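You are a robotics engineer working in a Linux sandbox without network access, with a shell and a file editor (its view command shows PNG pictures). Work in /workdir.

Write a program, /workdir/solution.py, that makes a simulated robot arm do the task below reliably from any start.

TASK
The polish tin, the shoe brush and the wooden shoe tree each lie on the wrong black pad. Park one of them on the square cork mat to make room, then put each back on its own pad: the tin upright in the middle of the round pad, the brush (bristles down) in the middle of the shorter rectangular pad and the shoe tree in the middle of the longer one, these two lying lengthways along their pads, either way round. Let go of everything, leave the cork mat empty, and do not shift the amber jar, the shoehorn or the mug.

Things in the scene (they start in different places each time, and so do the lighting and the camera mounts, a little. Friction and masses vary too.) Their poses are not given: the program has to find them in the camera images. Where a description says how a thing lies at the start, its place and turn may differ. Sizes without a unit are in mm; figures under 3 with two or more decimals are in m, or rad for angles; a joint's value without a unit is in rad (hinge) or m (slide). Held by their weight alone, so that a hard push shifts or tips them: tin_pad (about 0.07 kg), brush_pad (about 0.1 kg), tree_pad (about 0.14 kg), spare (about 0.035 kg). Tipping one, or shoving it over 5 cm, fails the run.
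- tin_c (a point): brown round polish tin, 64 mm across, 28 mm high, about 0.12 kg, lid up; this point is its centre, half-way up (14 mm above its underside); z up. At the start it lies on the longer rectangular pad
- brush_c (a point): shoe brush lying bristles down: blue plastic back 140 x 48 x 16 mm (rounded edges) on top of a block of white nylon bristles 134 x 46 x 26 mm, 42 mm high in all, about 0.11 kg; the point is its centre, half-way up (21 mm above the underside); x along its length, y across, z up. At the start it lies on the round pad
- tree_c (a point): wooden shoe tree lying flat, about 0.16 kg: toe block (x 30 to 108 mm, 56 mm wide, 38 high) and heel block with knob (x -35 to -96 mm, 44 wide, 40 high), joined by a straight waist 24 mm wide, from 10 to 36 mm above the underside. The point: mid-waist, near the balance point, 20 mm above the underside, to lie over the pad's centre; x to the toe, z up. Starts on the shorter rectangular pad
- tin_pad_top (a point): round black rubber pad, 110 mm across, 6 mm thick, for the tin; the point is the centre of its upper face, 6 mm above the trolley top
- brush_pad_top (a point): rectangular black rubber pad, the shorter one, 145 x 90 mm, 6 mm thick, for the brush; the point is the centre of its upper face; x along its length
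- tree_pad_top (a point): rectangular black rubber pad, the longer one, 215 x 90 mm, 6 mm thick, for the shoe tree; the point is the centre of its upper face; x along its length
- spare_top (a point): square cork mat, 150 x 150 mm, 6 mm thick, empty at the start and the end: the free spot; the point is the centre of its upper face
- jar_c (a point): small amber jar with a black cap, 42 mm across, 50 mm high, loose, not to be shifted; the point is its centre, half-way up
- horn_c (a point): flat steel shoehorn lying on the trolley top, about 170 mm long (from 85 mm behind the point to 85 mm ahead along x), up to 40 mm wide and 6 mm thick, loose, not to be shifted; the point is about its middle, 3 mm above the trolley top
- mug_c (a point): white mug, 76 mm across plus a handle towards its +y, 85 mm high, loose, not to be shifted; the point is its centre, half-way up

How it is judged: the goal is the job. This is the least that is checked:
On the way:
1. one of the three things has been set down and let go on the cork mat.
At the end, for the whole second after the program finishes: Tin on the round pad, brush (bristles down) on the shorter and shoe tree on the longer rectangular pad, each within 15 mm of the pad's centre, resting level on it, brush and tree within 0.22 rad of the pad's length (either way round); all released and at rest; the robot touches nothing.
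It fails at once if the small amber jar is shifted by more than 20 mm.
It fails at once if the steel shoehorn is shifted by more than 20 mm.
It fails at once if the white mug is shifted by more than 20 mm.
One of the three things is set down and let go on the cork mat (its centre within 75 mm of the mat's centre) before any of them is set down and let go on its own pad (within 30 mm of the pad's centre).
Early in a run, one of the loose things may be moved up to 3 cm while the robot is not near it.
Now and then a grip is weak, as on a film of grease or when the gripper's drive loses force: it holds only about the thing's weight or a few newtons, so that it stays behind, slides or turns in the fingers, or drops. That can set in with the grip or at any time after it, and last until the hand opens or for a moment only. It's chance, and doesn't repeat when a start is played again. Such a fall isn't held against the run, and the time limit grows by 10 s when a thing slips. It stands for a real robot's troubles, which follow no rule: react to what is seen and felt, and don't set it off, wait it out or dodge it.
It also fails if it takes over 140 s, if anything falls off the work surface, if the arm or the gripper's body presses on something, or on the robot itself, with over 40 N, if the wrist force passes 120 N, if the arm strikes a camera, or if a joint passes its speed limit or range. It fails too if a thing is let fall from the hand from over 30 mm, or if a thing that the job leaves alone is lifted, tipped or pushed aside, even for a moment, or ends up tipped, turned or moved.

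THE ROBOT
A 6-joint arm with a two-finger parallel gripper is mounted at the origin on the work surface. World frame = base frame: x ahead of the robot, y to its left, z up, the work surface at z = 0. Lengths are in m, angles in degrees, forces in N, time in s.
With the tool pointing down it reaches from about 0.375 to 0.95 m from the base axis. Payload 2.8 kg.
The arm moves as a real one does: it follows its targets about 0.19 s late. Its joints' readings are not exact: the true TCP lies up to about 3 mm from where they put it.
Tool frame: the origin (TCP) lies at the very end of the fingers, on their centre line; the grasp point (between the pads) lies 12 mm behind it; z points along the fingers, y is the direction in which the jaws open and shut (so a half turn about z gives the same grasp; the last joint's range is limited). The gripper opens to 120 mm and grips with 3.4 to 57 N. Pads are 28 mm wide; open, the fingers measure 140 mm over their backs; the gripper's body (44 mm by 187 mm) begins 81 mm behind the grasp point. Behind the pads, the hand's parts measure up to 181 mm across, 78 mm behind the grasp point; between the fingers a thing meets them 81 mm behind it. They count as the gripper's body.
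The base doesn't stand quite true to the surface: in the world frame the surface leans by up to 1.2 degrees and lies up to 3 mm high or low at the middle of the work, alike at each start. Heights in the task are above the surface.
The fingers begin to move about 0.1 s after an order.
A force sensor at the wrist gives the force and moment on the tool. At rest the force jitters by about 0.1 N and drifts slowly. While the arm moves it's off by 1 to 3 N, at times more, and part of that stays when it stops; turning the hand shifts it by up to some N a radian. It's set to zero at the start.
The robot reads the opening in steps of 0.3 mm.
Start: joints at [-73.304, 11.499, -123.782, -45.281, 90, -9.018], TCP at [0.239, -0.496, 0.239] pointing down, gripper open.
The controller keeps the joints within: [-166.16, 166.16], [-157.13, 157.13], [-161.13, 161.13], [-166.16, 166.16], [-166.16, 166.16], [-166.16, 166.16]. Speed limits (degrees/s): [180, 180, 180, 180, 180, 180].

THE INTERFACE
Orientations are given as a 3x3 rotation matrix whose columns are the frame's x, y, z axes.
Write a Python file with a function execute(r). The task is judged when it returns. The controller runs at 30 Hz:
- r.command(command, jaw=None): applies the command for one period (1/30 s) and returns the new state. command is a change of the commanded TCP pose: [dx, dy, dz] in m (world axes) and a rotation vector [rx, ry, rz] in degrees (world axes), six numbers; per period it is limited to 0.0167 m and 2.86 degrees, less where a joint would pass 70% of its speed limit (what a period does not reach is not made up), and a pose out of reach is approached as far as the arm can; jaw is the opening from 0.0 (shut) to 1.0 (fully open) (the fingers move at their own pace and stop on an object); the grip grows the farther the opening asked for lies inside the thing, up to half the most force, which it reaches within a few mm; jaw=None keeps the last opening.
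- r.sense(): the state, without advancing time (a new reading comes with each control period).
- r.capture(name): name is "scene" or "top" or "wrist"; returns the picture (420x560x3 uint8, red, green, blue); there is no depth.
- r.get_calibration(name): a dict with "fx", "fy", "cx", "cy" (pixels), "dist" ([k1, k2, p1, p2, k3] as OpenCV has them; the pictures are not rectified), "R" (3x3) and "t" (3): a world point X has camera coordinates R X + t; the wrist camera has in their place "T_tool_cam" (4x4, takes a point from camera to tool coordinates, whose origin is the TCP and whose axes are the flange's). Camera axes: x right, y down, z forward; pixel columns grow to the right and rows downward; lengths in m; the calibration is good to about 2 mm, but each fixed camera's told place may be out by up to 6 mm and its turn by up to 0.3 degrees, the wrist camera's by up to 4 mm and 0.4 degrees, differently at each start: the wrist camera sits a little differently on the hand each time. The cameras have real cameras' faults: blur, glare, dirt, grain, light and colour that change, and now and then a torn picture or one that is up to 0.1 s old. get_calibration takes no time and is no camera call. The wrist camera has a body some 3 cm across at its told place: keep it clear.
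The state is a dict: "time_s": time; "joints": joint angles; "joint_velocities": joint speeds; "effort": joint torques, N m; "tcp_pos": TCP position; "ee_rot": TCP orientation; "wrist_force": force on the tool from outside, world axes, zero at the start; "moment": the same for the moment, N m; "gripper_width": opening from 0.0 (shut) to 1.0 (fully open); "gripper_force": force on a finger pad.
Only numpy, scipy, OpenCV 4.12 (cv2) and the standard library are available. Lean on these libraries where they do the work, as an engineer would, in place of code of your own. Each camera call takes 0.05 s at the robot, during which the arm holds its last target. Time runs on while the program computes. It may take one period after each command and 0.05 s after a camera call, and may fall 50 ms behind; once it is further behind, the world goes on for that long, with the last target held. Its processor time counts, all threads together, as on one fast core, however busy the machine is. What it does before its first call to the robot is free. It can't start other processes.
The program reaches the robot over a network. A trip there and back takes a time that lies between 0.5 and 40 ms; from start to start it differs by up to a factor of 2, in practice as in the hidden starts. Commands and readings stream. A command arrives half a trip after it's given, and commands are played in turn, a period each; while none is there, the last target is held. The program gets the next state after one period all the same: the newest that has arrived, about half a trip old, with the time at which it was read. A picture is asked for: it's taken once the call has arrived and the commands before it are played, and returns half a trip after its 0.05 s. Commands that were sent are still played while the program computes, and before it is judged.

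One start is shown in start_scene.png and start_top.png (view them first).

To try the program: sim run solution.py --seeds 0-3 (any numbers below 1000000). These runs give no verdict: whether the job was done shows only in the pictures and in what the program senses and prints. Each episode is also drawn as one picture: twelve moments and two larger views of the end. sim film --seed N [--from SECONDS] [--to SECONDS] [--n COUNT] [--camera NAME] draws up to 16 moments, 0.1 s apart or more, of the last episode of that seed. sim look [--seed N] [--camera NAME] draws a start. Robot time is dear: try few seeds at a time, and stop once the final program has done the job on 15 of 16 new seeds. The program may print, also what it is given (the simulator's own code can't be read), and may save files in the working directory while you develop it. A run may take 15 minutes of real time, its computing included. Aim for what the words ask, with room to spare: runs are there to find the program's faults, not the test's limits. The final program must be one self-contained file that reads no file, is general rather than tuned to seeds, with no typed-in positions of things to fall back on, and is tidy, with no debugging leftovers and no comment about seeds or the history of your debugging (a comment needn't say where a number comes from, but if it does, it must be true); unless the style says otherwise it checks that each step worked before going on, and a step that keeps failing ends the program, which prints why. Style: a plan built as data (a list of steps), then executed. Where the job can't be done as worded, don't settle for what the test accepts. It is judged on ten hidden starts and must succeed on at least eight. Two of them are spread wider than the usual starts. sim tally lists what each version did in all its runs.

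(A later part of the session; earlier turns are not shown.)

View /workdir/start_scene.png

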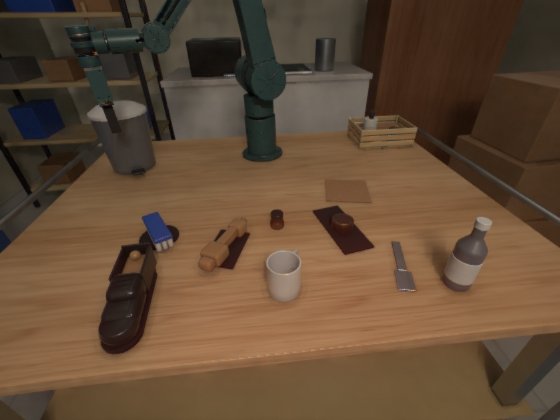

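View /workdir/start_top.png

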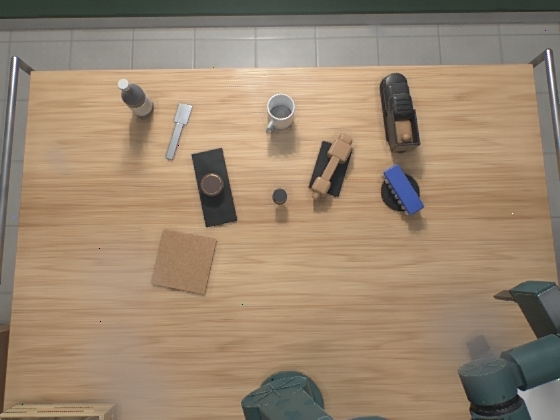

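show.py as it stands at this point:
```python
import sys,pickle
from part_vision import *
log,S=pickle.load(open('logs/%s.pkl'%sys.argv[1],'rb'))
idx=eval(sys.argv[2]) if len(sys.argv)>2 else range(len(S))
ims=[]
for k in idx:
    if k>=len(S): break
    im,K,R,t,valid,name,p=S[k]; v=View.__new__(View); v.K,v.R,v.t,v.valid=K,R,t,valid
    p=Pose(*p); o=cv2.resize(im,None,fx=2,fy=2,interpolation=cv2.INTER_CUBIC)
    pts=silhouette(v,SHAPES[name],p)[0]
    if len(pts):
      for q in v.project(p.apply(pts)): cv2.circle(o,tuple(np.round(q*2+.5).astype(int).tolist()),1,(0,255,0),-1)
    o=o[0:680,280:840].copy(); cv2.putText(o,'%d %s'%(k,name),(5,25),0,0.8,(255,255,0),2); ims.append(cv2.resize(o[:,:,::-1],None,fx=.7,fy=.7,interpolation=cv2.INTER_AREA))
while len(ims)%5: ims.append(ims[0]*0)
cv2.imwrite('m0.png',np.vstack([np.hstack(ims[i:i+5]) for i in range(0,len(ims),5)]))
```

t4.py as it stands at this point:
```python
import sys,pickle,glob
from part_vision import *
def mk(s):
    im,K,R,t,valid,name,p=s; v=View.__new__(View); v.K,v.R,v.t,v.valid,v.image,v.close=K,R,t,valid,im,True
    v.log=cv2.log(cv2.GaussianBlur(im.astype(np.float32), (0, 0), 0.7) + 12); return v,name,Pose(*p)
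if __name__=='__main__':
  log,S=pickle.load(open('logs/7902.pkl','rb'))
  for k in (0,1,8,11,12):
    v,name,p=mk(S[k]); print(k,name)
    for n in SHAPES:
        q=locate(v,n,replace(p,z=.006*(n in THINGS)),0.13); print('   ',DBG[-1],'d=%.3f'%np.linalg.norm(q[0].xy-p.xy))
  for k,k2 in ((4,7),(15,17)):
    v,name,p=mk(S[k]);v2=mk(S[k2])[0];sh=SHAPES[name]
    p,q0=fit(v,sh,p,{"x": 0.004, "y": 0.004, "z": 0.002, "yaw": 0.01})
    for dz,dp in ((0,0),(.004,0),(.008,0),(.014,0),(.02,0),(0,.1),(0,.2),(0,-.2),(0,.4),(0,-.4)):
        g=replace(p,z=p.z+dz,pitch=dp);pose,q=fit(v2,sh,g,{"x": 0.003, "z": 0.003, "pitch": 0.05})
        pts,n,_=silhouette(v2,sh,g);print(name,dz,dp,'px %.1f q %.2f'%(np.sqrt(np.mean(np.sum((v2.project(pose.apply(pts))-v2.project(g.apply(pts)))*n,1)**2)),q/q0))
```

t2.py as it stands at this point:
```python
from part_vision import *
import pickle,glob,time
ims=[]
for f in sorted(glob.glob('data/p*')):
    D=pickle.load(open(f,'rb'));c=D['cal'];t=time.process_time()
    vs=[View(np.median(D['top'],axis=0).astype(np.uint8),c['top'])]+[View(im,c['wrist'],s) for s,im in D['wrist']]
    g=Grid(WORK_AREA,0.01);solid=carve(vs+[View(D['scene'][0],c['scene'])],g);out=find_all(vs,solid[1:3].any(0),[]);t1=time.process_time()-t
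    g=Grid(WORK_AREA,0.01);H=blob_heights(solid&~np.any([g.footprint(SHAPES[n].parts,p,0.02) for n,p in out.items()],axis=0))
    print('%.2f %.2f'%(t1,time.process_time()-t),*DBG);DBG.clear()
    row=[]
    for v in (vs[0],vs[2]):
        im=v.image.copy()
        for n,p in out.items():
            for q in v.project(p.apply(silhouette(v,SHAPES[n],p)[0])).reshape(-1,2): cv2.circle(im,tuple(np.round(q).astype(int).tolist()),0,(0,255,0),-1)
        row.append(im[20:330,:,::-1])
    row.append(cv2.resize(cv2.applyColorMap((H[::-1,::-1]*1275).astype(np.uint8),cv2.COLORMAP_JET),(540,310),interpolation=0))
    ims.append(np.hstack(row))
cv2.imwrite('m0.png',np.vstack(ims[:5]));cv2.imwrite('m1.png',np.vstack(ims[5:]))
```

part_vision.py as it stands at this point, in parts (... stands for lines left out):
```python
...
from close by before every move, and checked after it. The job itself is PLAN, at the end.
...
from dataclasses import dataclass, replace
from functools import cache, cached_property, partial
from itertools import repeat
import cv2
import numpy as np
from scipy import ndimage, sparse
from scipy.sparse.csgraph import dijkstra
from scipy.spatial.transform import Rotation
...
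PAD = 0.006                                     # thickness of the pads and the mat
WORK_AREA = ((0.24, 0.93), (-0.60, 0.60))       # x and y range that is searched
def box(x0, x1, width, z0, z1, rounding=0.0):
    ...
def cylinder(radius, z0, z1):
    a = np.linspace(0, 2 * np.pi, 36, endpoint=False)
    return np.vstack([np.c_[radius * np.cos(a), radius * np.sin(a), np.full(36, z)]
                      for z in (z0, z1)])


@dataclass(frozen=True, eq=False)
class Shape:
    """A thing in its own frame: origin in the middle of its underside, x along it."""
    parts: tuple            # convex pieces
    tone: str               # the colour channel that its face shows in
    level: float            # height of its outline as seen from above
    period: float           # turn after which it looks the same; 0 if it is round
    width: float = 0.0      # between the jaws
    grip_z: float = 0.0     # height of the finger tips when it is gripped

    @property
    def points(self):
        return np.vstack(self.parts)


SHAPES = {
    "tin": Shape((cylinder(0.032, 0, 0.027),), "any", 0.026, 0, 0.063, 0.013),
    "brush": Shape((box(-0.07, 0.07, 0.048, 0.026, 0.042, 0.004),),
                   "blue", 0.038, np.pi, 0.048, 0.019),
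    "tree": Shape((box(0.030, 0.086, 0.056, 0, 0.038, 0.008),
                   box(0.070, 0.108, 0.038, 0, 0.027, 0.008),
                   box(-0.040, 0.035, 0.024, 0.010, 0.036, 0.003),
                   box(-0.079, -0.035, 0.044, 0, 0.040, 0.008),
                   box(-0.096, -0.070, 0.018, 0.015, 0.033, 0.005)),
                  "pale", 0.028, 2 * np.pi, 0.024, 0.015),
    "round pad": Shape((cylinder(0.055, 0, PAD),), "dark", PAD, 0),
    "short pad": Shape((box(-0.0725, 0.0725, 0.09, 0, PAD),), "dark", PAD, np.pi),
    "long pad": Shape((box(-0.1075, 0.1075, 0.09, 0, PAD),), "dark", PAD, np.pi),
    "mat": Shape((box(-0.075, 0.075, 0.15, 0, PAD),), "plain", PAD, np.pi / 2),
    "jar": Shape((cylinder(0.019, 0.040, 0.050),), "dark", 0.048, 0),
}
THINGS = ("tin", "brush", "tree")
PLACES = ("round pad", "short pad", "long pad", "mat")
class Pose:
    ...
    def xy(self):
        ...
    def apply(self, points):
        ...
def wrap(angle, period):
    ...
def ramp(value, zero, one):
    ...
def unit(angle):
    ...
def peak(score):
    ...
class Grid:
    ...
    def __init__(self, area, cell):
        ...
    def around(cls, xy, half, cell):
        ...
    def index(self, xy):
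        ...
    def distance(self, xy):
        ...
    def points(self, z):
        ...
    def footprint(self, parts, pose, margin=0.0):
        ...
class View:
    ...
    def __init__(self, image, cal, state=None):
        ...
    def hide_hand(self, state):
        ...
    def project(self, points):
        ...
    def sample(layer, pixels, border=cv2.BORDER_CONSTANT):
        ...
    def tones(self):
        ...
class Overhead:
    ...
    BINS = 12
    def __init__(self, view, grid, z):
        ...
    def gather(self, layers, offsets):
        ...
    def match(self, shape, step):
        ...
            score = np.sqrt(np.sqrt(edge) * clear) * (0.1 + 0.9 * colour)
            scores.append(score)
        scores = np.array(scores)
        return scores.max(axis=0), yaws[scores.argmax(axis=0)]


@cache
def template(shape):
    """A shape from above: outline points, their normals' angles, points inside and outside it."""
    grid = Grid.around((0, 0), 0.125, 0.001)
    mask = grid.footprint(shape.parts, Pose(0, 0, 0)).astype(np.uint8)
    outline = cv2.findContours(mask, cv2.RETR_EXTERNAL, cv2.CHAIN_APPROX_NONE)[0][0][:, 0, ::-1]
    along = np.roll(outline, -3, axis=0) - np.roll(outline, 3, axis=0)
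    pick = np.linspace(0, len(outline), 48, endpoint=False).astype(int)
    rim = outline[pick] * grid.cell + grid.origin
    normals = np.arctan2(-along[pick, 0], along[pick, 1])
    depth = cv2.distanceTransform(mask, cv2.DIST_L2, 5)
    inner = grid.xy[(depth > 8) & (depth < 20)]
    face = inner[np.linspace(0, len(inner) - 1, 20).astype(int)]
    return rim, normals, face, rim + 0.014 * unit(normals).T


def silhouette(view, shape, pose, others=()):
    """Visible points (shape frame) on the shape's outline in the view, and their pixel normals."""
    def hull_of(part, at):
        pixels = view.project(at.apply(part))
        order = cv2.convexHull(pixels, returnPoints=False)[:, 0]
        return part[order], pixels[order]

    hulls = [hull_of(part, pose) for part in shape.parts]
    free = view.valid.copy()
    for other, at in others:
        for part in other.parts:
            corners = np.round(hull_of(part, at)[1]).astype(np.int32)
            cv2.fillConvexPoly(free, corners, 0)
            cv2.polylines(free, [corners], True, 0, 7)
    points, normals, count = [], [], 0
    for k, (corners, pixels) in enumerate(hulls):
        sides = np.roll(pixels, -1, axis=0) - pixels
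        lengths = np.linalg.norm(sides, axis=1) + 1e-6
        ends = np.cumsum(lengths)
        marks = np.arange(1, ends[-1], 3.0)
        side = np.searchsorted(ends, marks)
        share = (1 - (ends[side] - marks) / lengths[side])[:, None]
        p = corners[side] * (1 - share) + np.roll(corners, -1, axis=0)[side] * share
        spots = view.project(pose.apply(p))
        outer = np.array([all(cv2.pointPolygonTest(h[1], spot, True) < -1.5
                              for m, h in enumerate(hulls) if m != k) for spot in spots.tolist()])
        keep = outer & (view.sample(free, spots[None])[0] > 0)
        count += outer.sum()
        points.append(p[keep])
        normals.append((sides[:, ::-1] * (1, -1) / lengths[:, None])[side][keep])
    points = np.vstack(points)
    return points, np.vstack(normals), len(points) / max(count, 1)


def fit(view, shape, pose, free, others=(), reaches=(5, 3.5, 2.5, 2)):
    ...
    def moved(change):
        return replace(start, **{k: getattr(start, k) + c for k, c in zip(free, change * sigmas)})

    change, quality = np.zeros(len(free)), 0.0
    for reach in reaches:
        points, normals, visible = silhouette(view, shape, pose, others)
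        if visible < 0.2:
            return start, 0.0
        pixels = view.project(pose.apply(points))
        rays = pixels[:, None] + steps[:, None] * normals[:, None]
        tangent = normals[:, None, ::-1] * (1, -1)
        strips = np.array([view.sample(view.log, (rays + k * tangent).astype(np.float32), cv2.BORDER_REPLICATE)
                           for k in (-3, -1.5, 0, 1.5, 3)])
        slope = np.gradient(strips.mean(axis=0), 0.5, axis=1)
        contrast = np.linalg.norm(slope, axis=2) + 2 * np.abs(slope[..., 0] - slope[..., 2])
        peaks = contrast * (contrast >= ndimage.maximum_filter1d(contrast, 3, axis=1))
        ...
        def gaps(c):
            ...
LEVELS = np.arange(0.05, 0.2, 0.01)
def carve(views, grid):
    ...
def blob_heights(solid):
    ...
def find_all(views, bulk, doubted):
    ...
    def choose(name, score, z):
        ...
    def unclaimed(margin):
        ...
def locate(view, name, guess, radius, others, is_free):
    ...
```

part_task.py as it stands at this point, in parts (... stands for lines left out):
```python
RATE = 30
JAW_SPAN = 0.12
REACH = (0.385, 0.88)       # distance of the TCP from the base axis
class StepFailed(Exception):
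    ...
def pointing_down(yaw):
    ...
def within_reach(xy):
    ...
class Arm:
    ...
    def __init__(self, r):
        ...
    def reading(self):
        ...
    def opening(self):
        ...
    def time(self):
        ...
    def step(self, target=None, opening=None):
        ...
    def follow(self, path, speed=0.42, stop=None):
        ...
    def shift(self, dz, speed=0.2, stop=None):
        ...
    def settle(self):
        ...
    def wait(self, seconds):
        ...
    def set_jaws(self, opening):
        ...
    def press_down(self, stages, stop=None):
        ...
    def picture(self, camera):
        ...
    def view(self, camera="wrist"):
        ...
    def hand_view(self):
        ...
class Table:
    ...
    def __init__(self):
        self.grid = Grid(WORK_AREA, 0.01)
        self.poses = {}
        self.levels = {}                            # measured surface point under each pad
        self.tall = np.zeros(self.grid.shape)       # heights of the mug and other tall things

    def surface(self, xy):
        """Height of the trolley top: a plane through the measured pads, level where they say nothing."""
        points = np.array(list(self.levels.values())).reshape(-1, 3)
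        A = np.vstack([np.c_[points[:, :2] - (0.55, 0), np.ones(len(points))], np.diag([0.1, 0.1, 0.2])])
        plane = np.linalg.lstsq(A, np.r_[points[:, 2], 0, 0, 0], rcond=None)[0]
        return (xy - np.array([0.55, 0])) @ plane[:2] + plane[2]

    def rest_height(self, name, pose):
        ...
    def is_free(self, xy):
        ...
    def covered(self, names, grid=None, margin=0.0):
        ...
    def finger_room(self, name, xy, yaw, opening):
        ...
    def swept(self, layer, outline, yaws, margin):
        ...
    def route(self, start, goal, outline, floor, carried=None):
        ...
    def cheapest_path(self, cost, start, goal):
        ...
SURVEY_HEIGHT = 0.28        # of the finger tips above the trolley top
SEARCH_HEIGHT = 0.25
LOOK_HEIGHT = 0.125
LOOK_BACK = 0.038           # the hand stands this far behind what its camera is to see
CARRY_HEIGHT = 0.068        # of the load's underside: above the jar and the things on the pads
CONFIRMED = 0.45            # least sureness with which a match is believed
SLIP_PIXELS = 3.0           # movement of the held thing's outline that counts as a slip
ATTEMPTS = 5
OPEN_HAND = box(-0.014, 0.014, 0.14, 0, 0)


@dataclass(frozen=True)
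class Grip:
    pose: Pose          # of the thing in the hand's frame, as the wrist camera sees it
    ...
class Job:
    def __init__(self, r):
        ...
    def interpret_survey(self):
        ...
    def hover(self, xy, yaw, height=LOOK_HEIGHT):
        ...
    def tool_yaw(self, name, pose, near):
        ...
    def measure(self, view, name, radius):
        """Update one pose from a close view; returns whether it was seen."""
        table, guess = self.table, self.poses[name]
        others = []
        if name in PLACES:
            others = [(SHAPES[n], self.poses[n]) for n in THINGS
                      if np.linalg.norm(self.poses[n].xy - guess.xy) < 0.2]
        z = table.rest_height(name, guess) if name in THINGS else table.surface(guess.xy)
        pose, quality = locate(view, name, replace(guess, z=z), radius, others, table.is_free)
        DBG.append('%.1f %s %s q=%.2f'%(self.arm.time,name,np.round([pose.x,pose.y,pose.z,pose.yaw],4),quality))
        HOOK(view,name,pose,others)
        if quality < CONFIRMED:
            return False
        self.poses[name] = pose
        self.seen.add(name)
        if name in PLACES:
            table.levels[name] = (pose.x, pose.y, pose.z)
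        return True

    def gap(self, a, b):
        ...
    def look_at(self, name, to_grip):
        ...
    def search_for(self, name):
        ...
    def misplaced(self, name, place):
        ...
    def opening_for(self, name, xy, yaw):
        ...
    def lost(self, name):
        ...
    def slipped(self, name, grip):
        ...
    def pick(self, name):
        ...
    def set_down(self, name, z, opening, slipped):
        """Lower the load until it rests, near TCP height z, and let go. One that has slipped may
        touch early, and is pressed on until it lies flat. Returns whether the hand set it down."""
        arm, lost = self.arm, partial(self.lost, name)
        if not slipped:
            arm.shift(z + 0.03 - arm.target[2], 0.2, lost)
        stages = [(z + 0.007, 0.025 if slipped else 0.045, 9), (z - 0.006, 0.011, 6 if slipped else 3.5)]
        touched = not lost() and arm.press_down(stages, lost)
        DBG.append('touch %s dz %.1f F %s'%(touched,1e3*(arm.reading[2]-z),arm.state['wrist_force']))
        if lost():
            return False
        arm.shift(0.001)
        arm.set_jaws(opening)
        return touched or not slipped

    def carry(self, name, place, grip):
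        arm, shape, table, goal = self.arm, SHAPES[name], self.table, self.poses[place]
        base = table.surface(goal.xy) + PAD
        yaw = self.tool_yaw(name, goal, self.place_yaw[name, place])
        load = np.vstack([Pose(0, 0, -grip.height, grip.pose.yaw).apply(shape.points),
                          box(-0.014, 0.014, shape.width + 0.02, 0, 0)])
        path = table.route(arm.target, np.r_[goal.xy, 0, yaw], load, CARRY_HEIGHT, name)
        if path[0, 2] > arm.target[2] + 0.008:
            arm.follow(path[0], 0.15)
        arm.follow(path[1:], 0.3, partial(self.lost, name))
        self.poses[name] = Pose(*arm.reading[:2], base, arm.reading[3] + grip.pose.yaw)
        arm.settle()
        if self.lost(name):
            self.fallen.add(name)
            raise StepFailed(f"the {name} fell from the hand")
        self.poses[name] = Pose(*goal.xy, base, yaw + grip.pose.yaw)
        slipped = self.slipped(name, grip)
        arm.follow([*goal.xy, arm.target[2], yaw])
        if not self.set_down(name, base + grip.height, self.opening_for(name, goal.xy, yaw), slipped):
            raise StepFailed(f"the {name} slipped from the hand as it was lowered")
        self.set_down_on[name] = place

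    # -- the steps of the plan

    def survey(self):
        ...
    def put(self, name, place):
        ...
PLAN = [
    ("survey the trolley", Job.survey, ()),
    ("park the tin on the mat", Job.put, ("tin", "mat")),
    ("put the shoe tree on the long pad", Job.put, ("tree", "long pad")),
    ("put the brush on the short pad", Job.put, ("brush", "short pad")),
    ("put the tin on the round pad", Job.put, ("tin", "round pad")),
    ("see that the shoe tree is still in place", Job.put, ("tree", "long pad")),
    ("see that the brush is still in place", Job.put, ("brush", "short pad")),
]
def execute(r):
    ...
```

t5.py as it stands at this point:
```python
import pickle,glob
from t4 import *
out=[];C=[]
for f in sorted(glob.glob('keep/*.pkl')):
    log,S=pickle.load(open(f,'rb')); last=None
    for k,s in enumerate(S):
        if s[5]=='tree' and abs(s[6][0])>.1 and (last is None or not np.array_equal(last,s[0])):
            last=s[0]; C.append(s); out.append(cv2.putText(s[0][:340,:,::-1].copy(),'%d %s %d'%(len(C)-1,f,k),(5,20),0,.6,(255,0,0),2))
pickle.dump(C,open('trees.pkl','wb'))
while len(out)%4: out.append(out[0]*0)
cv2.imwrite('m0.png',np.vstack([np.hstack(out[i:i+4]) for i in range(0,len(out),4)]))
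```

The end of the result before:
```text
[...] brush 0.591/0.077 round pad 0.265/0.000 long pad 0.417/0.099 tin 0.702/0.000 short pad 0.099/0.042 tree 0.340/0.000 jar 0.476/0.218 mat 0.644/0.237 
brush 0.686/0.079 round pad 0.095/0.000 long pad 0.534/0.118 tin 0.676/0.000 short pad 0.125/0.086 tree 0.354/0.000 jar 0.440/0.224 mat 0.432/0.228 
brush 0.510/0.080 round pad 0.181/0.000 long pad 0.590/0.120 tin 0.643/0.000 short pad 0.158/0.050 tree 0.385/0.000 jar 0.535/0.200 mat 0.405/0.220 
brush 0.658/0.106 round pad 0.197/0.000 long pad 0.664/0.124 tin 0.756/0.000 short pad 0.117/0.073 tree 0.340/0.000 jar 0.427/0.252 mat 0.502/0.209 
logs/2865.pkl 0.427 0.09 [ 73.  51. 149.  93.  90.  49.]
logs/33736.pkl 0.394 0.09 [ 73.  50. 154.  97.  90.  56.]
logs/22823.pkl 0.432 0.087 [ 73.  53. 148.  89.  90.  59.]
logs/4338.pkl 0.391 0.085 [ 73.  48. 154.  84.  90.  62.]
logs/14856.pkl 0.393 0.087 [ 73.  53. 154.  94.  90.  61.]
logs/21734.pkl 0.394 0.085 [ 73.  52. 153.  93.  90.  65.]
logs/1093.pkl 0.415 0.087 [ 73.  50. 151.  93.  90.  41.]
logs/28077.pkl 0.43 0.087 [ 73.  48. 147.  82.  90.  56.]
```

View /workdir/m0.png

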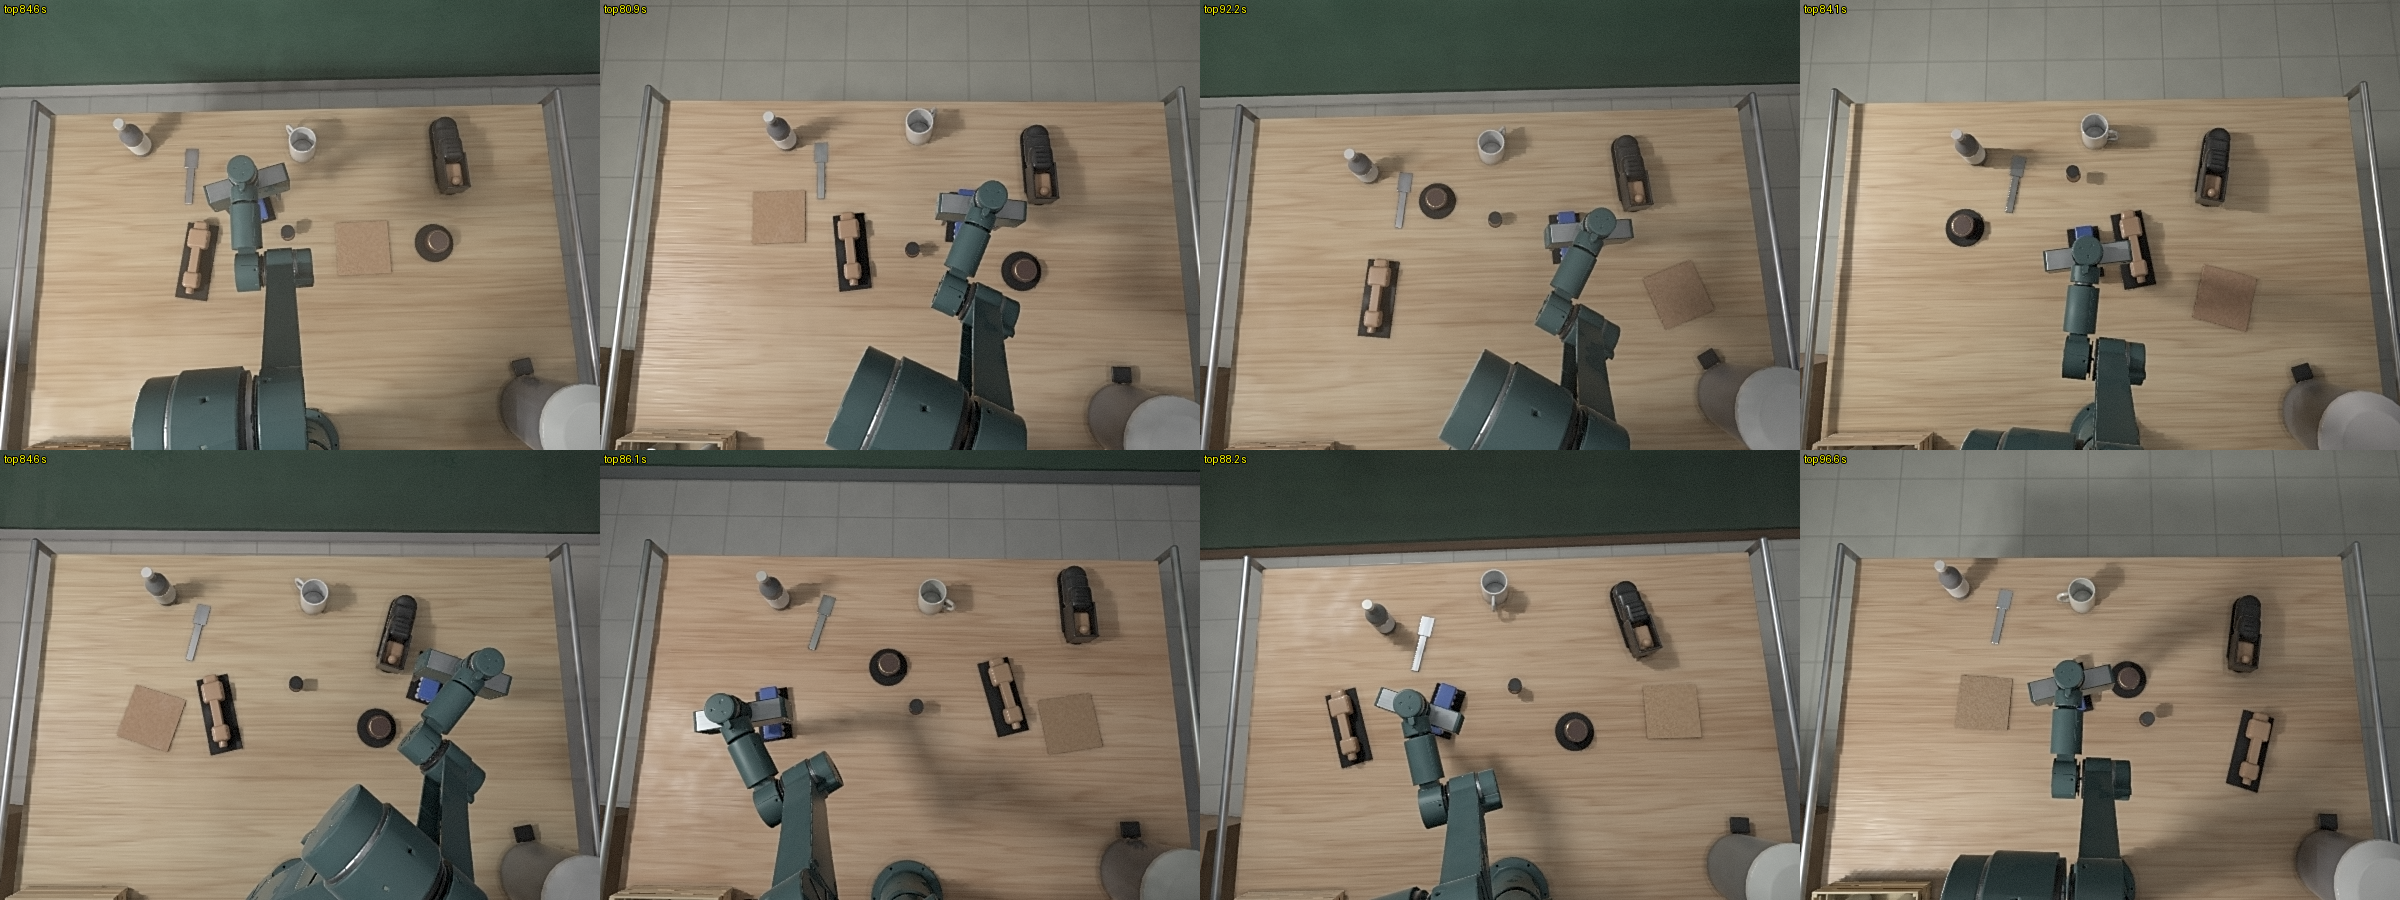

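```bash
cd /workdir; python3 - <<'E'
import pickle,numpy as np,glob
np.set_printoptions(precision=1,suppress=True,linewidth=220)
log,S=pickle.load(open('logs/4338.pkl','rb'))
print([(k,s[5]) for k,s in enumerate(S) if s[5]=='tin'])
for f in glob.glob('logs/*.txt'):
    L=open(f).read().split('\n')
    for i,l in enumerate(L):
        if l.startswith('touch') and abs(float(l.split()[3]))>5:
            print(f,L[i-1][:30],l); t=float(L[i-1].split()[0]); log=pickle.load(open(f[:-3]+'pkl','rb'))[0]
            q=[s for s in log if t+.5<s['time_s']<t+3.2][::2]
            print(np.array([[s['tcp_pos'][2]*1e3 for s in q],[s['wrist_force'][2] for s in q]]))
E
python3 show.py 4338 "[k for k,s in enumerate(S) if s[5]=='tin'][-17:-2]"
```

View /workdir/m0.png

```text
[(1, 'tin'), (3, 'tin'), (4, 'tin'), (5, 'tin'), (6, 'tin'), (7, 'tin'), (8, 'tin'), (10, 'tin'), (36, 'tin'), (38, 'tin'), (39, 'tin'), (40, 'tin'), (41, 'tin'), (42, 'tin'), (44, 'tin'), (45, 'tin'), (46, 'tin'), (47, 'tin'), (48, 'tin'), (49, 'tin'), (51, 'tin')]
logs/14856.txt 61.4 hand brush [-0.0016  0.00 touch True dz -5.2 F [-3.1521  0.4843  4.0868]
[[65.6 65.6 65.6 65.6 64.9 63.  60.  57.3 55.2 53.4 52.  49.8 47.2 44.4 41.6 38.7 35.9 33.1 30.8 29.4 28.6 27.9 27.1 26.3 25.6 24.8 24.1 23.4 22.6 21.9 21.2 20.4 19.7 19.  18.3 17.7 17.6 17.6 17.6 17.6 17.6]
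 [-1.1 -0.9 -1.3 -0.5  0.  -0.6 -0.9 -0.6 -0.7 -0.3 -0.4 -0.5 -0.  -0.6 -1.2 -0.8  0.1 -1.5 -1.3 -1.2 -0.6 -0.9 -1.1 -1.1 -0.5 -0.3 -0.7 -0.4 -1.1 -1.2 -1.3 -1.1 -0.9 -0.8 -1.2  3.5  6.   6.5  6.2  6.2  6.3]]
logs/14856.txt 81.5 hand tin [-0.0037  0.0001 touch True dz 7.3 F [-0.911  -0.6675 -1.0724]
[[70.5 70.5 70.1 68.1 63.8 58.9 53.  46.9 42.4 39.9 38.1 35.5 32.5 29.7 26.8 23.9 21.  18.2 16.4 16.4 16.5 16.5 16.4 16.4 16.4 15.8 15.7 16.3 15.7 16.1 17.3 18.9 22.8 29.  36.6 46.6 59.  71.  80.8 87.9 92.2]
 [-1.4 -1.5 -1.1 -0.5 -1.1 -1.3 -1.1 -1.4 -2.3 -1.1 -1.2 -0.8 -0.9 -0.7 -1.5 -2.2 -1.5 -0.8  9.6  6.2  7.4  6.7  6.9  6.6  6.6 -0.3 -0.2  1.   0.4  0.3  0.6 -0.5 -1.3 -1.  -1.4 -1.   0.4  2.7  1.6  1.2  0.7]]
logs/4338.txt 21.7 hand tin [-0.0026 -0.0012 touch False dz -5.6 F [ 0.4685  0.2395 -1.1603]
[[78.7 78.7 78.9 79.6 79.5 73.9 65.9 58.5 52.5 48.8 46.2 44.  41.5 38.7 35.8 33.  30.1 27.3 25.2 24.1 23.3 22.6 21.8 21.  20.3 19.5 18.8 18.  17.3 16.5 15.8 15.1 14.4 13.7 12.9 12.2 11.8 11.6 11.6 11.6 11.6]
 [-0.9 -1.3 -1.5 -0.   1.1 -1.3 -1.8 -1.3 -2.6 -1.6 -1.3 -0.7 -0.7 -0.8 -1.3 -1.1 -0.8 -0.7 -1.4 -1.3 -1.2 -0.6 -0.7 -0.9 -0.9 -0.9 -1.2 -0.9 -0.9 -0.4 -1.3 -1.1 -1.1 -1.1 -0.6 -1.5 -1.2 -1.  -1.  -1.2 -1.1]]
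logs/4338.txt 85.8 hand tin [-0.0036 -0.0012 touch True dz 7.3 F [-3.3984  1.8489  4.771 ]
[[76.  76.  76.1 76.9 76.5 70.6 62.8 55.5 49.5 45.8 43.8 41.5 38.8 35.9 33.1 30.2 27.3 24.5 22.4 21.8 21.8 21.8 21.7 21.7 21.8 21.3 21.2 21.5 21.6 22.5 23.  24.1 27.3 32.8 40.4 49.8 61.7 73.7 84.  92.2]
 [-1.  -1.1 -1.3 -1.8  0.5 -0.  -2.5 -1.4 -1.6 -2.2 -1.5  0.  -0.9 -1.4 -0.5 -1.1 -1.8 -0.7 -1.1  4.8 16.5 15.3 15.2 15.3 15.2 -0.1 -0.1  0.4 -0.2  0.   0.  -0.6 -0.2  0.6  1.2 -0.7  0.1 -0.4 -0.9 -0.7]]
```

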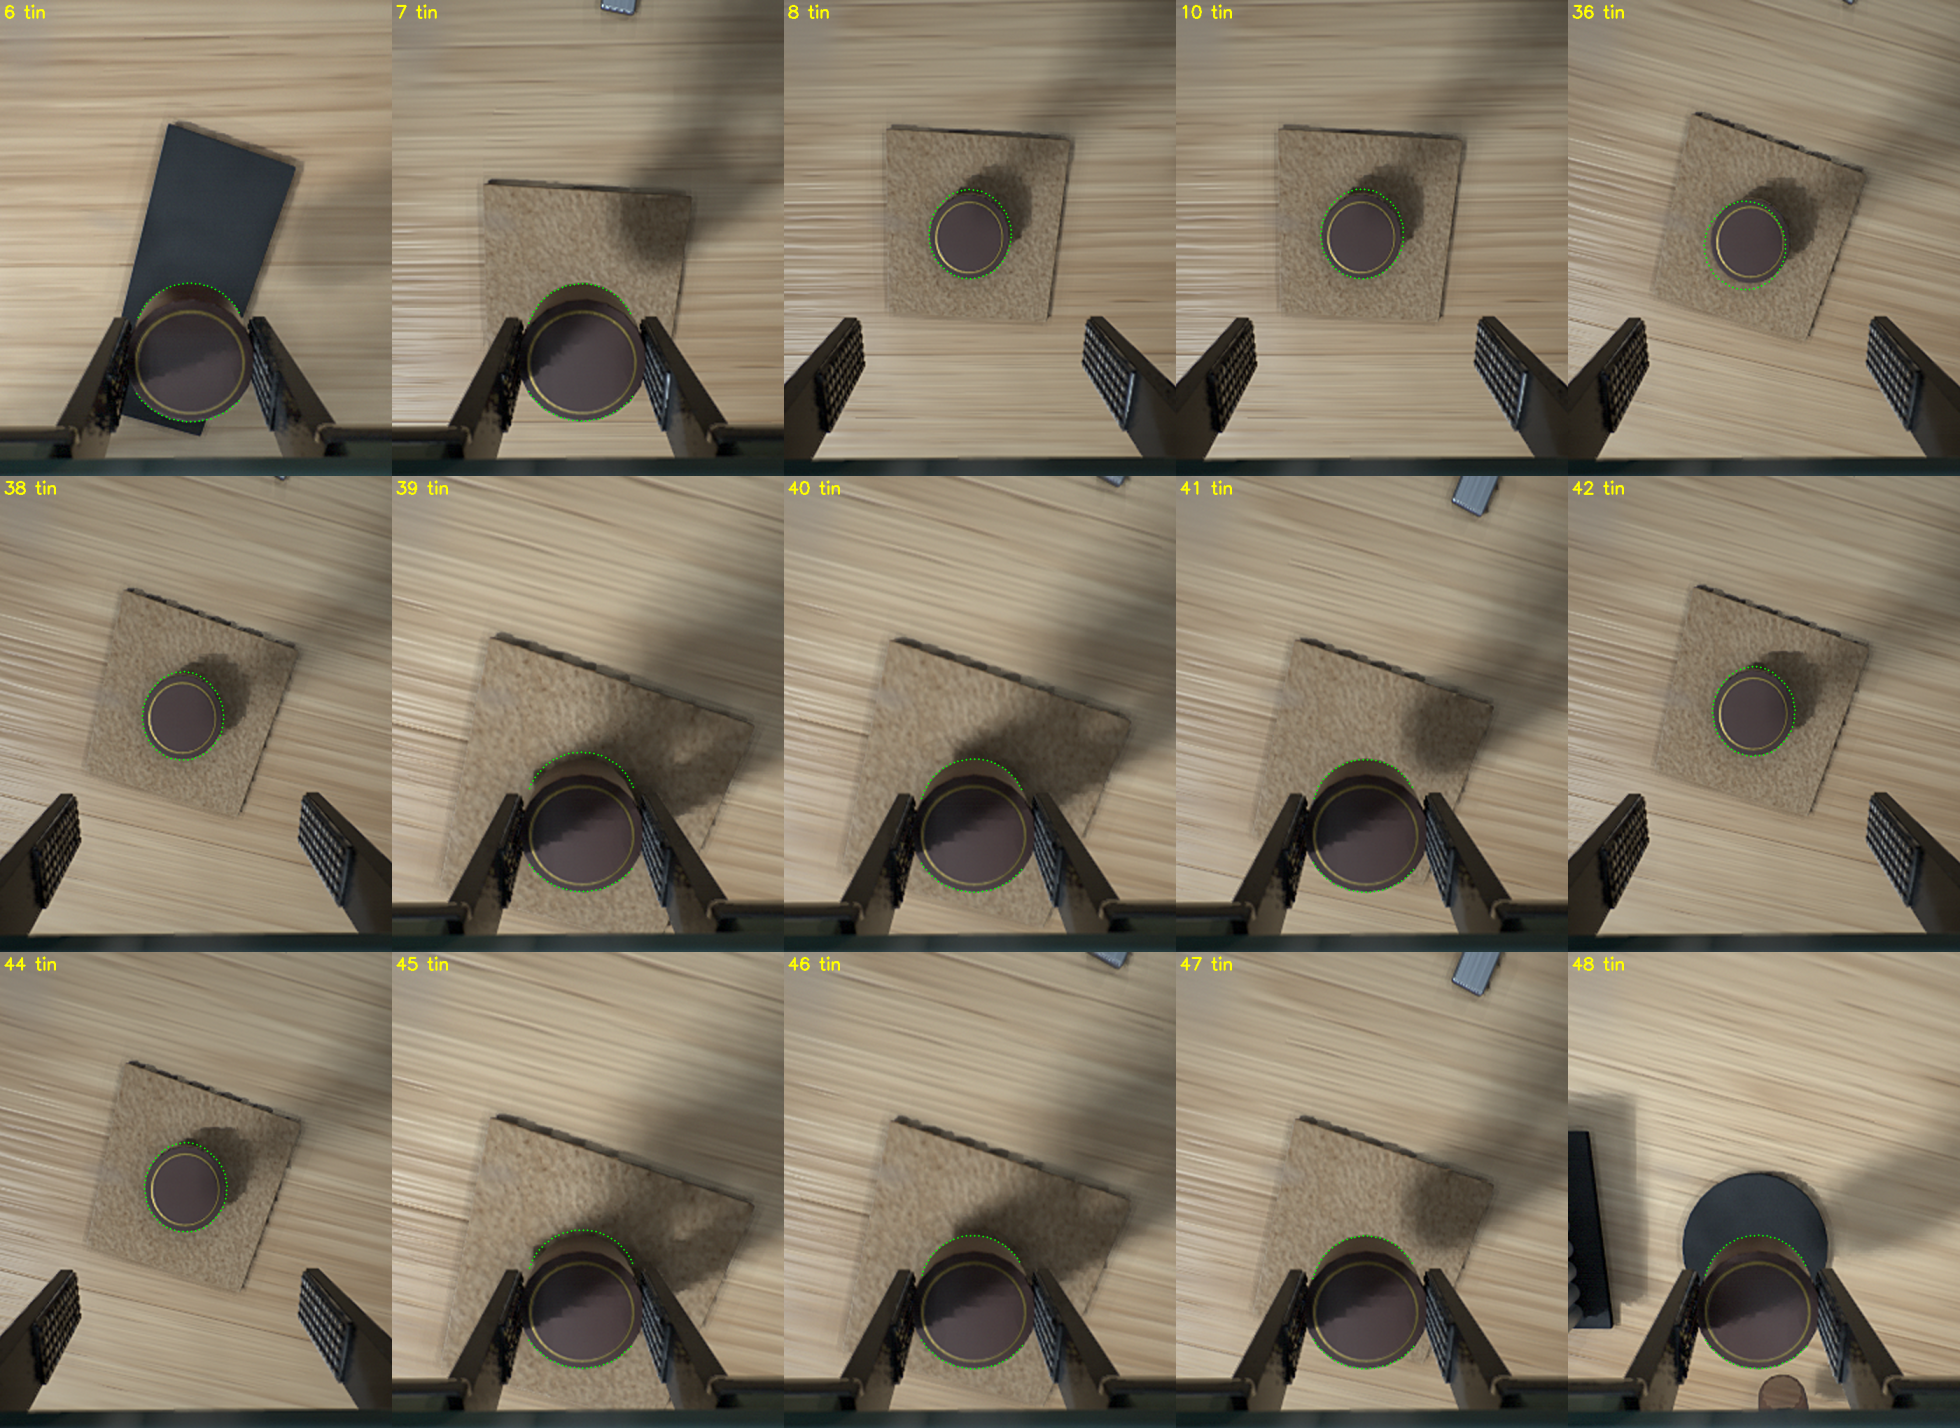

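```bash
cd /workdir; python3 - <<'E'
s=open('part_vision.py').read()
s=s.replace('''    grip_z: float = 0.0     # height of the finger tips when it is gripped
''','''    grip_z: float = 0.0     # height of the finger tips when it is gripped
    marks: tuple = ()       # lines drawn on its top
''')
s=s.replace('''Shape((cylinder(0.032, 0, 0.027),), "any", 0.026, 0, 0.063, 0.013),''','''Shape((cylinder(0.0315, 0, 0.027),), "any", 0.027, 0, 0.063, 0.013,
                 marks=(cylinder(0.027, 0.028, 0.028),)),''')
a=s.index("@cache\ndef template");b=s.index("def silhouette")
s=s[:a]+'''@cache
def template(shape):
    """A shape from above: outline points, their normals' angles, points inside and outside it."""
    grid = Grid.around((0, 0), 0.125, 0.001)
    masks = [grid.footprint(parts, Pose(0, 0, 0)).astype(np.uint8) for parts in (shape.parts, shape.marks) if parts]
    rim, normals = [], []
    for mask in masks:
        outline = cv2.findContours(mask, cv2.RETR_EXTERNAL, cv2.CHAIN_APPROX_NONE)[0][0][:, 0, ::-1]
        along = np.roll(outline, -3, axis=0) - np.roll(outline, 3, axis=0)
        pick = np.linspace(0, len(outline), 48, endpoint=False).astype(int)
        rim.extend(outline[pick] * grid.cell + grid.origin)
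        normals.extend(np.arctan2(-along[pick, 0], along[pick, 1]))
    rim, normals = np.array(rim), np.array(normals)
    depth = cv2.distanceTransform(masks[0], cv2.DIST_L2, 5)
    inner = grid.xy[(depth > 8) & (depth < 20)]
    face = inner[np.linspace(0, len(inner) - 1, 20).astype(int)]
    return rim, normals, face, rim + 0.014 * unit(normals).T


'''+s[b:]
s=s.replace("hulls = [hull_of(part, pose) for part in shape.parts]","hulls = [hull_of(part, pose) for part in shape.parts + shape.marks]")
s=s.replace('''        outer = np.array([all(cv2.pointPolygonTest(h[1], spot, True) < -1.5
                              for m, h in enumerate(hulls) if m != k) for spot in spots.tolist()])''','''        rivals = [] if shape.marks else [hull[1] for m, hull in enumerate(hulls) if m != k]
        outer = np.array([all(cv2.pointPolygonTest(rival, spot, True) < -1.5 for rival in rivals)
                          for spot in spots.tolist()], bool)''')
open('part_vision.py','w').write(s)
s=open('part_task.py').read()
s=s.replace("# measured surface point under each pad","# measured points of the top: (x, y, z, weight)")
s=s.replace('''        points = np.array(list(self.levels.values())).reshape(-1, 3)
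        A = np.vstack([np.c_[points[:, :2] - (0.55, 0), np.ones(len(points))], np.diag([0.1, 0.1, 0.2])])
        plane = np.linalg.lstsq(A, np.r_[points[:, 2], 0, 0, 0], rcond=None)[0]
        return (xy - np.array([0.55, 0])) @ plane[:2] + plane[2]''','''        middle = np.mean(WORK_AREA, axis=1)
        x, y, z, weight = np.reshape(list(self.levels.values()), (-1, 4)).T
        A = np.c_[x - middle[0], y - middle[1], np.ones(len(z))] * weight[:, None]
        plane = np.linalg.lstsq(np.vstack([A, np.diag([0.1, 0.1, 0.2])]), np.r_[z * weight, 0, 0, 0], rcond=None)[0]
        return (xy - middle) @ plane[:2] + plane[2]''')
s=s.replace("a plane through the measured pads, level where they say nothing","a plane through the measured points, level where they say nothing")
s=s.replace("            table.levels[name] = (pose.x, pose.y, pose.z)","""            # The height follows from the apparent size, which the mat's faint outline gives poorly.
            table.levels["seen", name] = (pose.x, pose.y, pose.z, 0.3 if name == "mat" else 1)""")
s=s.replace('''        self.set_down_on[name] = place
''','''        self.set_down_on[name] = place
        if not slipped:
            table.levels["felt", place] = (*goal.xy, arm.reading[2] - UNLOAD - grip.height - PAD, 1)
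''')
s=s.replace("arm.shift(0.001)","arm.shift(UNLOAD)").replace("ATTEMPTS = 5","UNLOAD = 0.001              # rise between touching down and letting go\nATTEMPTS = 5")
open('part_task.py','w').write(s)
E
cat > t6.py <<'E'
import glob,pickle
from t4 import *
free=lambda xy:np.ones(xy.shape[:-1],bool)
for f in sorted(glob.glob('keep/*.pkl')):
    log,S=pickle.load(open(f,'rb')); last=None; o=[];h=[]; g=None
    for s in S:
        if s[5]!='tin': continue
        v,name,p=mk(s); sh=SHAPES['tin']
        if abs(p.x)>.1:
            g=None
            if last is not None and np.array_equal(last,s[0]): continue
            last=s[0]; q,c=locate(v,'tin',p,0.06,(),free); o.append('%.2f(%.0f)'%(c,1e3*np.linalg.norm(q.xy-p.xy)))
        elif g is None:
            g,q0=fit(v,sh,Pose(0,0,p.z),{"x": 0.004, "y": 0.004, "z": 0.002, "yaw": 0.01}); h.append('|%.2f'%q0)
        else:
            pose,q=fit(v,sh,g,{"x": 0.003, "z": 0.003, "pitch": 0.05});pts,n,_=silhouette(v,sh,g)
            h.append('%.1f/%.2f'%(np.sqrt(np.mean(np.sum((v.project(pose.apply(pts))-v.project(g.apply(pts)))*n,1)**2)),q))
            vv,gg,qq=v,g,q0
    print(f,*o,' ',*h)
    r=[]
    for dz,dp in ((.004,0),(.008,0),(.014,0),(0,.3),(0,-.3),(0,.6)):
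        g=replace(gg,z=gg.z+dz,pitch=dp);pose,q=fit(vv,sh,g,{"x": 0.003, "z": 0.003, "pitch": 0.05})
        pts,n,_=silhouette(vv,sh,g);r.append('%.1f/%.2f'%(np.sqrt(np.mean(np.sum((vv.project(pose.apply(pts))-vv.project(g.apply(pts)))*n,1)**2)),q/qq))
    print('     slips',*r)
E
python3 t6.py; python3 t2.py | cut -c1-140
```

```text
keep/1093.pkl 0.83(1) 0.86(5) 0.81(4) 0.84(1)   |0.72 0.2/0.76 0.2/0.76 0.1/0.75 |0.68 0.1/0.69 1.4/0.92 1.4/0.94
     slips 1.1/1.43 1.8/1.10 4.9/1.07 3.1/0.78 5.0/1.11 6.1/0.65
keep/13361.pkl 0.86(1) 0.86(5) 0.88(5) 0.90(5) 0.88(0) 0.90(1)   |0.77 1.7/0.89 1.3/0.97 |0.57 1.0/0.63 1.1/0.60 3.2/0.60 |0.85 0.4/0.89 0.8/0.98 0.4/0.95
     slips 2.4/1.16 2.5/0.86 5.8/0.86 3.6/0.79 6.9/1.16 5.1/0.56
keep/14856.pkl 0.65(3) 0.90(0) 0.90(1) 0.77(1)   |0.72 0.5/0.81 0.1/0.73 1.7/0.99 |0.69 0.2/0.74 1.7/0.98 1.6/1.00
     slips 0.8/1.44 3.2/1.45 4.4/1.04 3.9/0.92 6.2/1.44 5.8/0.70
keep/21734.pkl 0.96(0) 0.91(0) 0.90(0) 0.93(1)   |0.76 1.0/0.96 0.2/0.75 0.8/0.94 |0.79 0.7/0.95 0.7/0.97 0.6/0.92
     slips 1.4/0.89 1.7/0.89 5.0/0.89 5.1/1.06 6.5/1.22 5.9/0.64
keep/22823.pkl 0.87(1) 0.85(0) 0.85(0) 0.88(1)   |0.72 1.7/0.97 1.7/0.95 1.4/0.97 |0.69 1.7/0.93 1.6/0.92 1.7/0.96
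     slips 1.0/1.43 1.7/1.10 4.7/1.13 3.2/0.89 3.0/1.04 3.9/0.43
keep/23281.pkl 0.90(1) 0.88(7) 0.86(0) 0.92(0) 0.89(0) 0.88(1)   |0.84 0.3/0.90 0.5/0.88 |0.83 0.6/0.87 0.6/0.92 0.6/0.94 |0.89 0.5/0.99 0.6/1.00 0.5/0.98
     slips 1.4/0.88 1.9/0.85 5.1/0.87 4.8/0.60 6.5/1.09 5.3/0.60
keep/28077.pkl 0.96(0) 0.89(0) 0.90(0) 0.90(1)   |0.84 0.4/0.97 0.3/0.98 0.4/0.97 |0.65 0.6/0.77 0.5/0.75 0.7/0.80
     slips 1.5/1.11 2.1/0.94 5.2/1.01 1.4/0.77 2.9/0.87 3.5/0.51
keep/2865.pkl 0.95(0) 0.93(0) 0.88(1) 0.86(1)   |0.67 0.8/0.78 0.5/0.82 1.8/0.97 |0.64 1.2/0.79 0.7/0.74 0.6/0.78
     slips 0.8/1.54 1.7/1.19 4.6/1.20 3.7/0.95 6.4/1.40 6.3/0.67
keep/33736.pkl 0.96(1) 0.87(0) 0.88(0) 0.91(0)   |0.95 0.4/0.99 0.4/0.98 0.5/0.99 |0.87 0.3/0.98 0.4/0.99 0.3/0.98
     slips 1.1/0.89 2.2/0.90 5.5/0.89 3.2/0.93 6.7/1.14 5.3/0.55
keep/4338.pkl 0.86(1) 0.84(2) 0.82(6) 0.83(1) 0.87(1)   |0.72 0.7/0.77 0.4/0.74 1.6/1.00 |0.88 0.3/0.97 0.6/0.99 |0.88 0.3/0.98 0.6/0.98 0.3/1.00
     slips 0.7/0.81 1.8/0.86 5.1/0.86 4.5/0.94 6.1/1.14 5.3/0.56
keep/6640.pkl 0.83(1) 0.90(7) 0.92(0) 0.91(0) 0.89(0) 0.87(1)   |0.66 0.9/0.85 0.8/0.86 |0.66 0.8/0.74 0.8/0.76 0.7/0.70 |0.78 1.2/0.95 1.2/0.95 1.3/1.00
     slips 1.2/1.25 1.4/0.96 4.6/0.97 4.2/0.74 3.0/0.91 6.0/0.64
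1.82 1.83 brush 0.703/0.081 round pad 0.150/0.000 long pad 0.571/0.087 tin 0.634/0.000 short pad 0.077/0.051 tree 0.239/0.000 jar 0.470/0.29
1.83 1.83 brush 0.555/0.099 round pad 0.185/0.000 long pad 0.585/0.157 tin 0.723/0.000 short pad 0.148/0.090 tree 0.380/0.000 jar 0.442/0.19
1.86 1.87 brush 0.462/0.085 round pad 0.179/0.000 long pad 0.498/0.102 tin 0.662/0.000 short pad 0.137/0.063 tree 0.385/0.000 jar 0.466/0.31
1.88 1.89 brush 0.651/0.077 round pad 0.198/0.000 long pad 0.542/0.084 tin 0.630/0.000 short pad 0.121/0.043 tree 0.361/0.000 jar 0.512/0.19
1.89 1.89 brush 0.658/0.081 round pad 0.206/0.000 long pad 0.635/0.086 tin 0.687/0.000 short pad 0.113/0.051 tree 0.367/0.000 jar 0.477/0.32
2.03 2.03 brush 0.671/0.106 round pad 0.157/0.000 long pad 0.436/0.122 tin 0.582/0.000 short pad 0.123/0.050 tree 0.370/0.000 jar 0.402/0.16
1.79 1.80 brush 0.636/0.080 round pad 0.172/0.000 long pad 0.467/0.100 tin 0.662/0.000 short pad 0.137/0.066 tree 0.354/0.000 jar 0.479/0.26
1.71 1.72 brush 0.521/0.089 round pad 0.265/0.000 long pad 0.617/0.085 tin 0.720/0.000 short pad 0.112/0.053 tree 0.371/0.000 jar 0.484/0.33
1.71 1.71 brush 0.638/0.076 round pad 0.162/0.000 long pad 0.491/0.098 tin 0.657/0.000 short pad 0.116/0.047 tree 0.385/0.000 jar 0.318/0.20
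```

```bash
cd /workdir; python3 - <<'E'
s=open('part_vision.py').read()
s=s.replace("for part in shape.parts + shape.marks]","for part in shape.marks or shape.parts]")
s=s.replace("        rivals = [] if shape.marks else [hull","        rivals = [hull")
s=s.replace("cylinder(0.027, 0.028, 0.028)","cylinder(0.0265, 0.028, 0.028)").replace("# lines drawn on its top","# bright lines on its top, a surer guide than its outline")
s=s.replace("on the shape's outline in the view,","of the shape's marks or else its outline,")
s=s.replace('''        slope = np.gradient(strips.mean(axis=0), 0.5, axis=1)
        contrast = np.linalg.norm(slope, axis=2) + 2 * np.abs(slope[..., 0] - slope[..., 2])
''','''        profile = strips.mean(axis=0)
        if shape.marks:     # a golden line, brighter and yellower than either side of it
            gold = profile @ (1.2, 1.2, -0.9)
            beside = ndimage.maximum_filter(gold, footprint=[[1] + [0] * 9 + [1]], mode="nearest")
            contrast = np.maximum(gold - beside, 0)
        else:
            slope = np.gradient(profile, 0.5, axis=1)
            contrast = np.linalg.norm(slope, axis=2) + 2 * np.abs(slope[..., 0] - slope[..., 2])
''')
open('part_vision.py','w').write(s)
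E
python3 t6.py
```

```text
keep/1093.pkl 0.94(0) 0.90(5) 0.86(5) 0.93(0)   |1.00 0.3/1.00 0.3/1.00 0.3/1.00 |1.00 0.0/1.00 0.0/1.00 0.1/1.00
     slips 2.8/1.00 5.7/1.00 8.8/1.00 3.6/0.68 10.6/1.00 11.1/0.68
keep/13361.pkl 0.96(1) 0.91(4) 0.92(4) 0.91(4) 0.92(0) 0.94(0)   |1.00 2.0/1.00 2.0/1.00 |1.00 0.1/1.00 0.0/1.00 0.0/1.00 |1.00 0.0/1.00 0.0/1.00 0.0/1.00
     slips 2.7/1.00 5.6/1.00 6.2/0.53 3.8/0.79 10.5/1.00 11.8/0.79
keep/14856.pkl 0.66(2) 0.90(0) 0.92(2) 0.82(0)   |1.00 0.1/1.00 0.1/1.00 0.1/1.00 |1.00 0.0/1.00 0.0/1.00 0.1/1.00
     slips 2.6/1.00 5.3/1.00 8.5/1.00 3.5/0.57 10.0/1.00 10.4/0.67
keep/21734.pkl 0.96(0) 0.91(0) 0.92(0) 0.94(0)   |1.00 0.0/1.00 0.0/1.00 0.1/1.00 |1.00 0.0/1.00 0.0/1.00 0.1/1.00
     slips 2.7/1.00 5.4/1.00 6.4/0.52 3.6/0.55 10.5/1.00 10.9/0.62
keep/22823.pkl 0.93(0) 0.85(0) 0.85(0) 0.95(0)   |1.00 0.0/1.00 0.0/1.00 0.1/1.00 |1.00 0.1/1.00 0.1/1.00 0.1/1.00
     slips 2.7/1.00 5.3/1.00 6.5/0.53 3.7/0.63 10.5/1.00 11.0/0.68
keep/23281.pkl 0.95(1) 0.90(7) 0.89(0) 0.92(0) 0.92(0) 0.96(0)   |1.00 0.0/1.00 0.0/1.00 |0.81 0.4/0.89 0.4/0.89 0.3/0.82 |1.00 0.1/1.00 0.0/1.00 0.0/1.00
     slips 2.7/1.00 5.0/1.00 6.5/0.58 3.4/0.54 10.3/1.00 10.6/0.59
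keep/28077.pkl 0.96(0) 0.89(0) 0.90(0) 0.95(0)   |1.00 0.0/1.00 0.1/1.00 0.0/1.00 |1.00 0.1/1.00 0.1/1.00 0.1/1.00
     slips 2.6/1.00 5.1/1.00 8.0/1.00 3.5/0.65 10.4/1.00 11.2/0.62
keep/2865.pkl 0.87(0) 0.93(0) 0.93(0) 0.95(0)   |1.00 0.0/1.00 0.0/1.00 0.2/1.00 |1.00 0.1/1.00 0.1/1.00 0.0/1.00
     slips 2.7/1.00 5.2/1.00 8.5/1.00 3.7/0.69 10.6/1.00 11.3/0.70
keep/33736.pkl 0.78(0) 0.88(0) 0.88(0) 0.95(0)   |1.00 0.0/1.00 0.0/1.00 0.1/1.00 |1.00 0.0/1.00 0.1/1.00 0.0/0.99
     slips 2.7/0.99 5.2/1.00 6.4/0.60 3.8/0.65 10.4/1.00 10.8/0.70
keep/4338.pkl 0.95(1) 0.77(2) 0.77(5) 0.84(1) 0.95(0)   |1.00 0.0/1.00 0.0/1.00 0.1/1.00 |1.00 0.1/1.00 0.1/1.00 |1.00 0.1/1.00 0.1/1.00 0.1/1.00
     slips 2.6/1.00 5.3/1.00 5.7/0.56 3.7/0.67 9.8/1.00 11.5/0.66
keep/6640.pkl 0.96(1) 0.91(6) 0.93(0) 0.92(0) 0.89(0) 0.92(0)   |1.00 0.0/1.00 0.0/1.00 |1.00 0.0/1.00 0.0/1.00 0.1/1.00 |1.00 0.0/1.00 0.0/1.00 0.0/1.00
     slips 2.7/1.00 5.3/1.00 6.4/0.54 3.7/0.57 10.2/1.00 10.6/0.60
```

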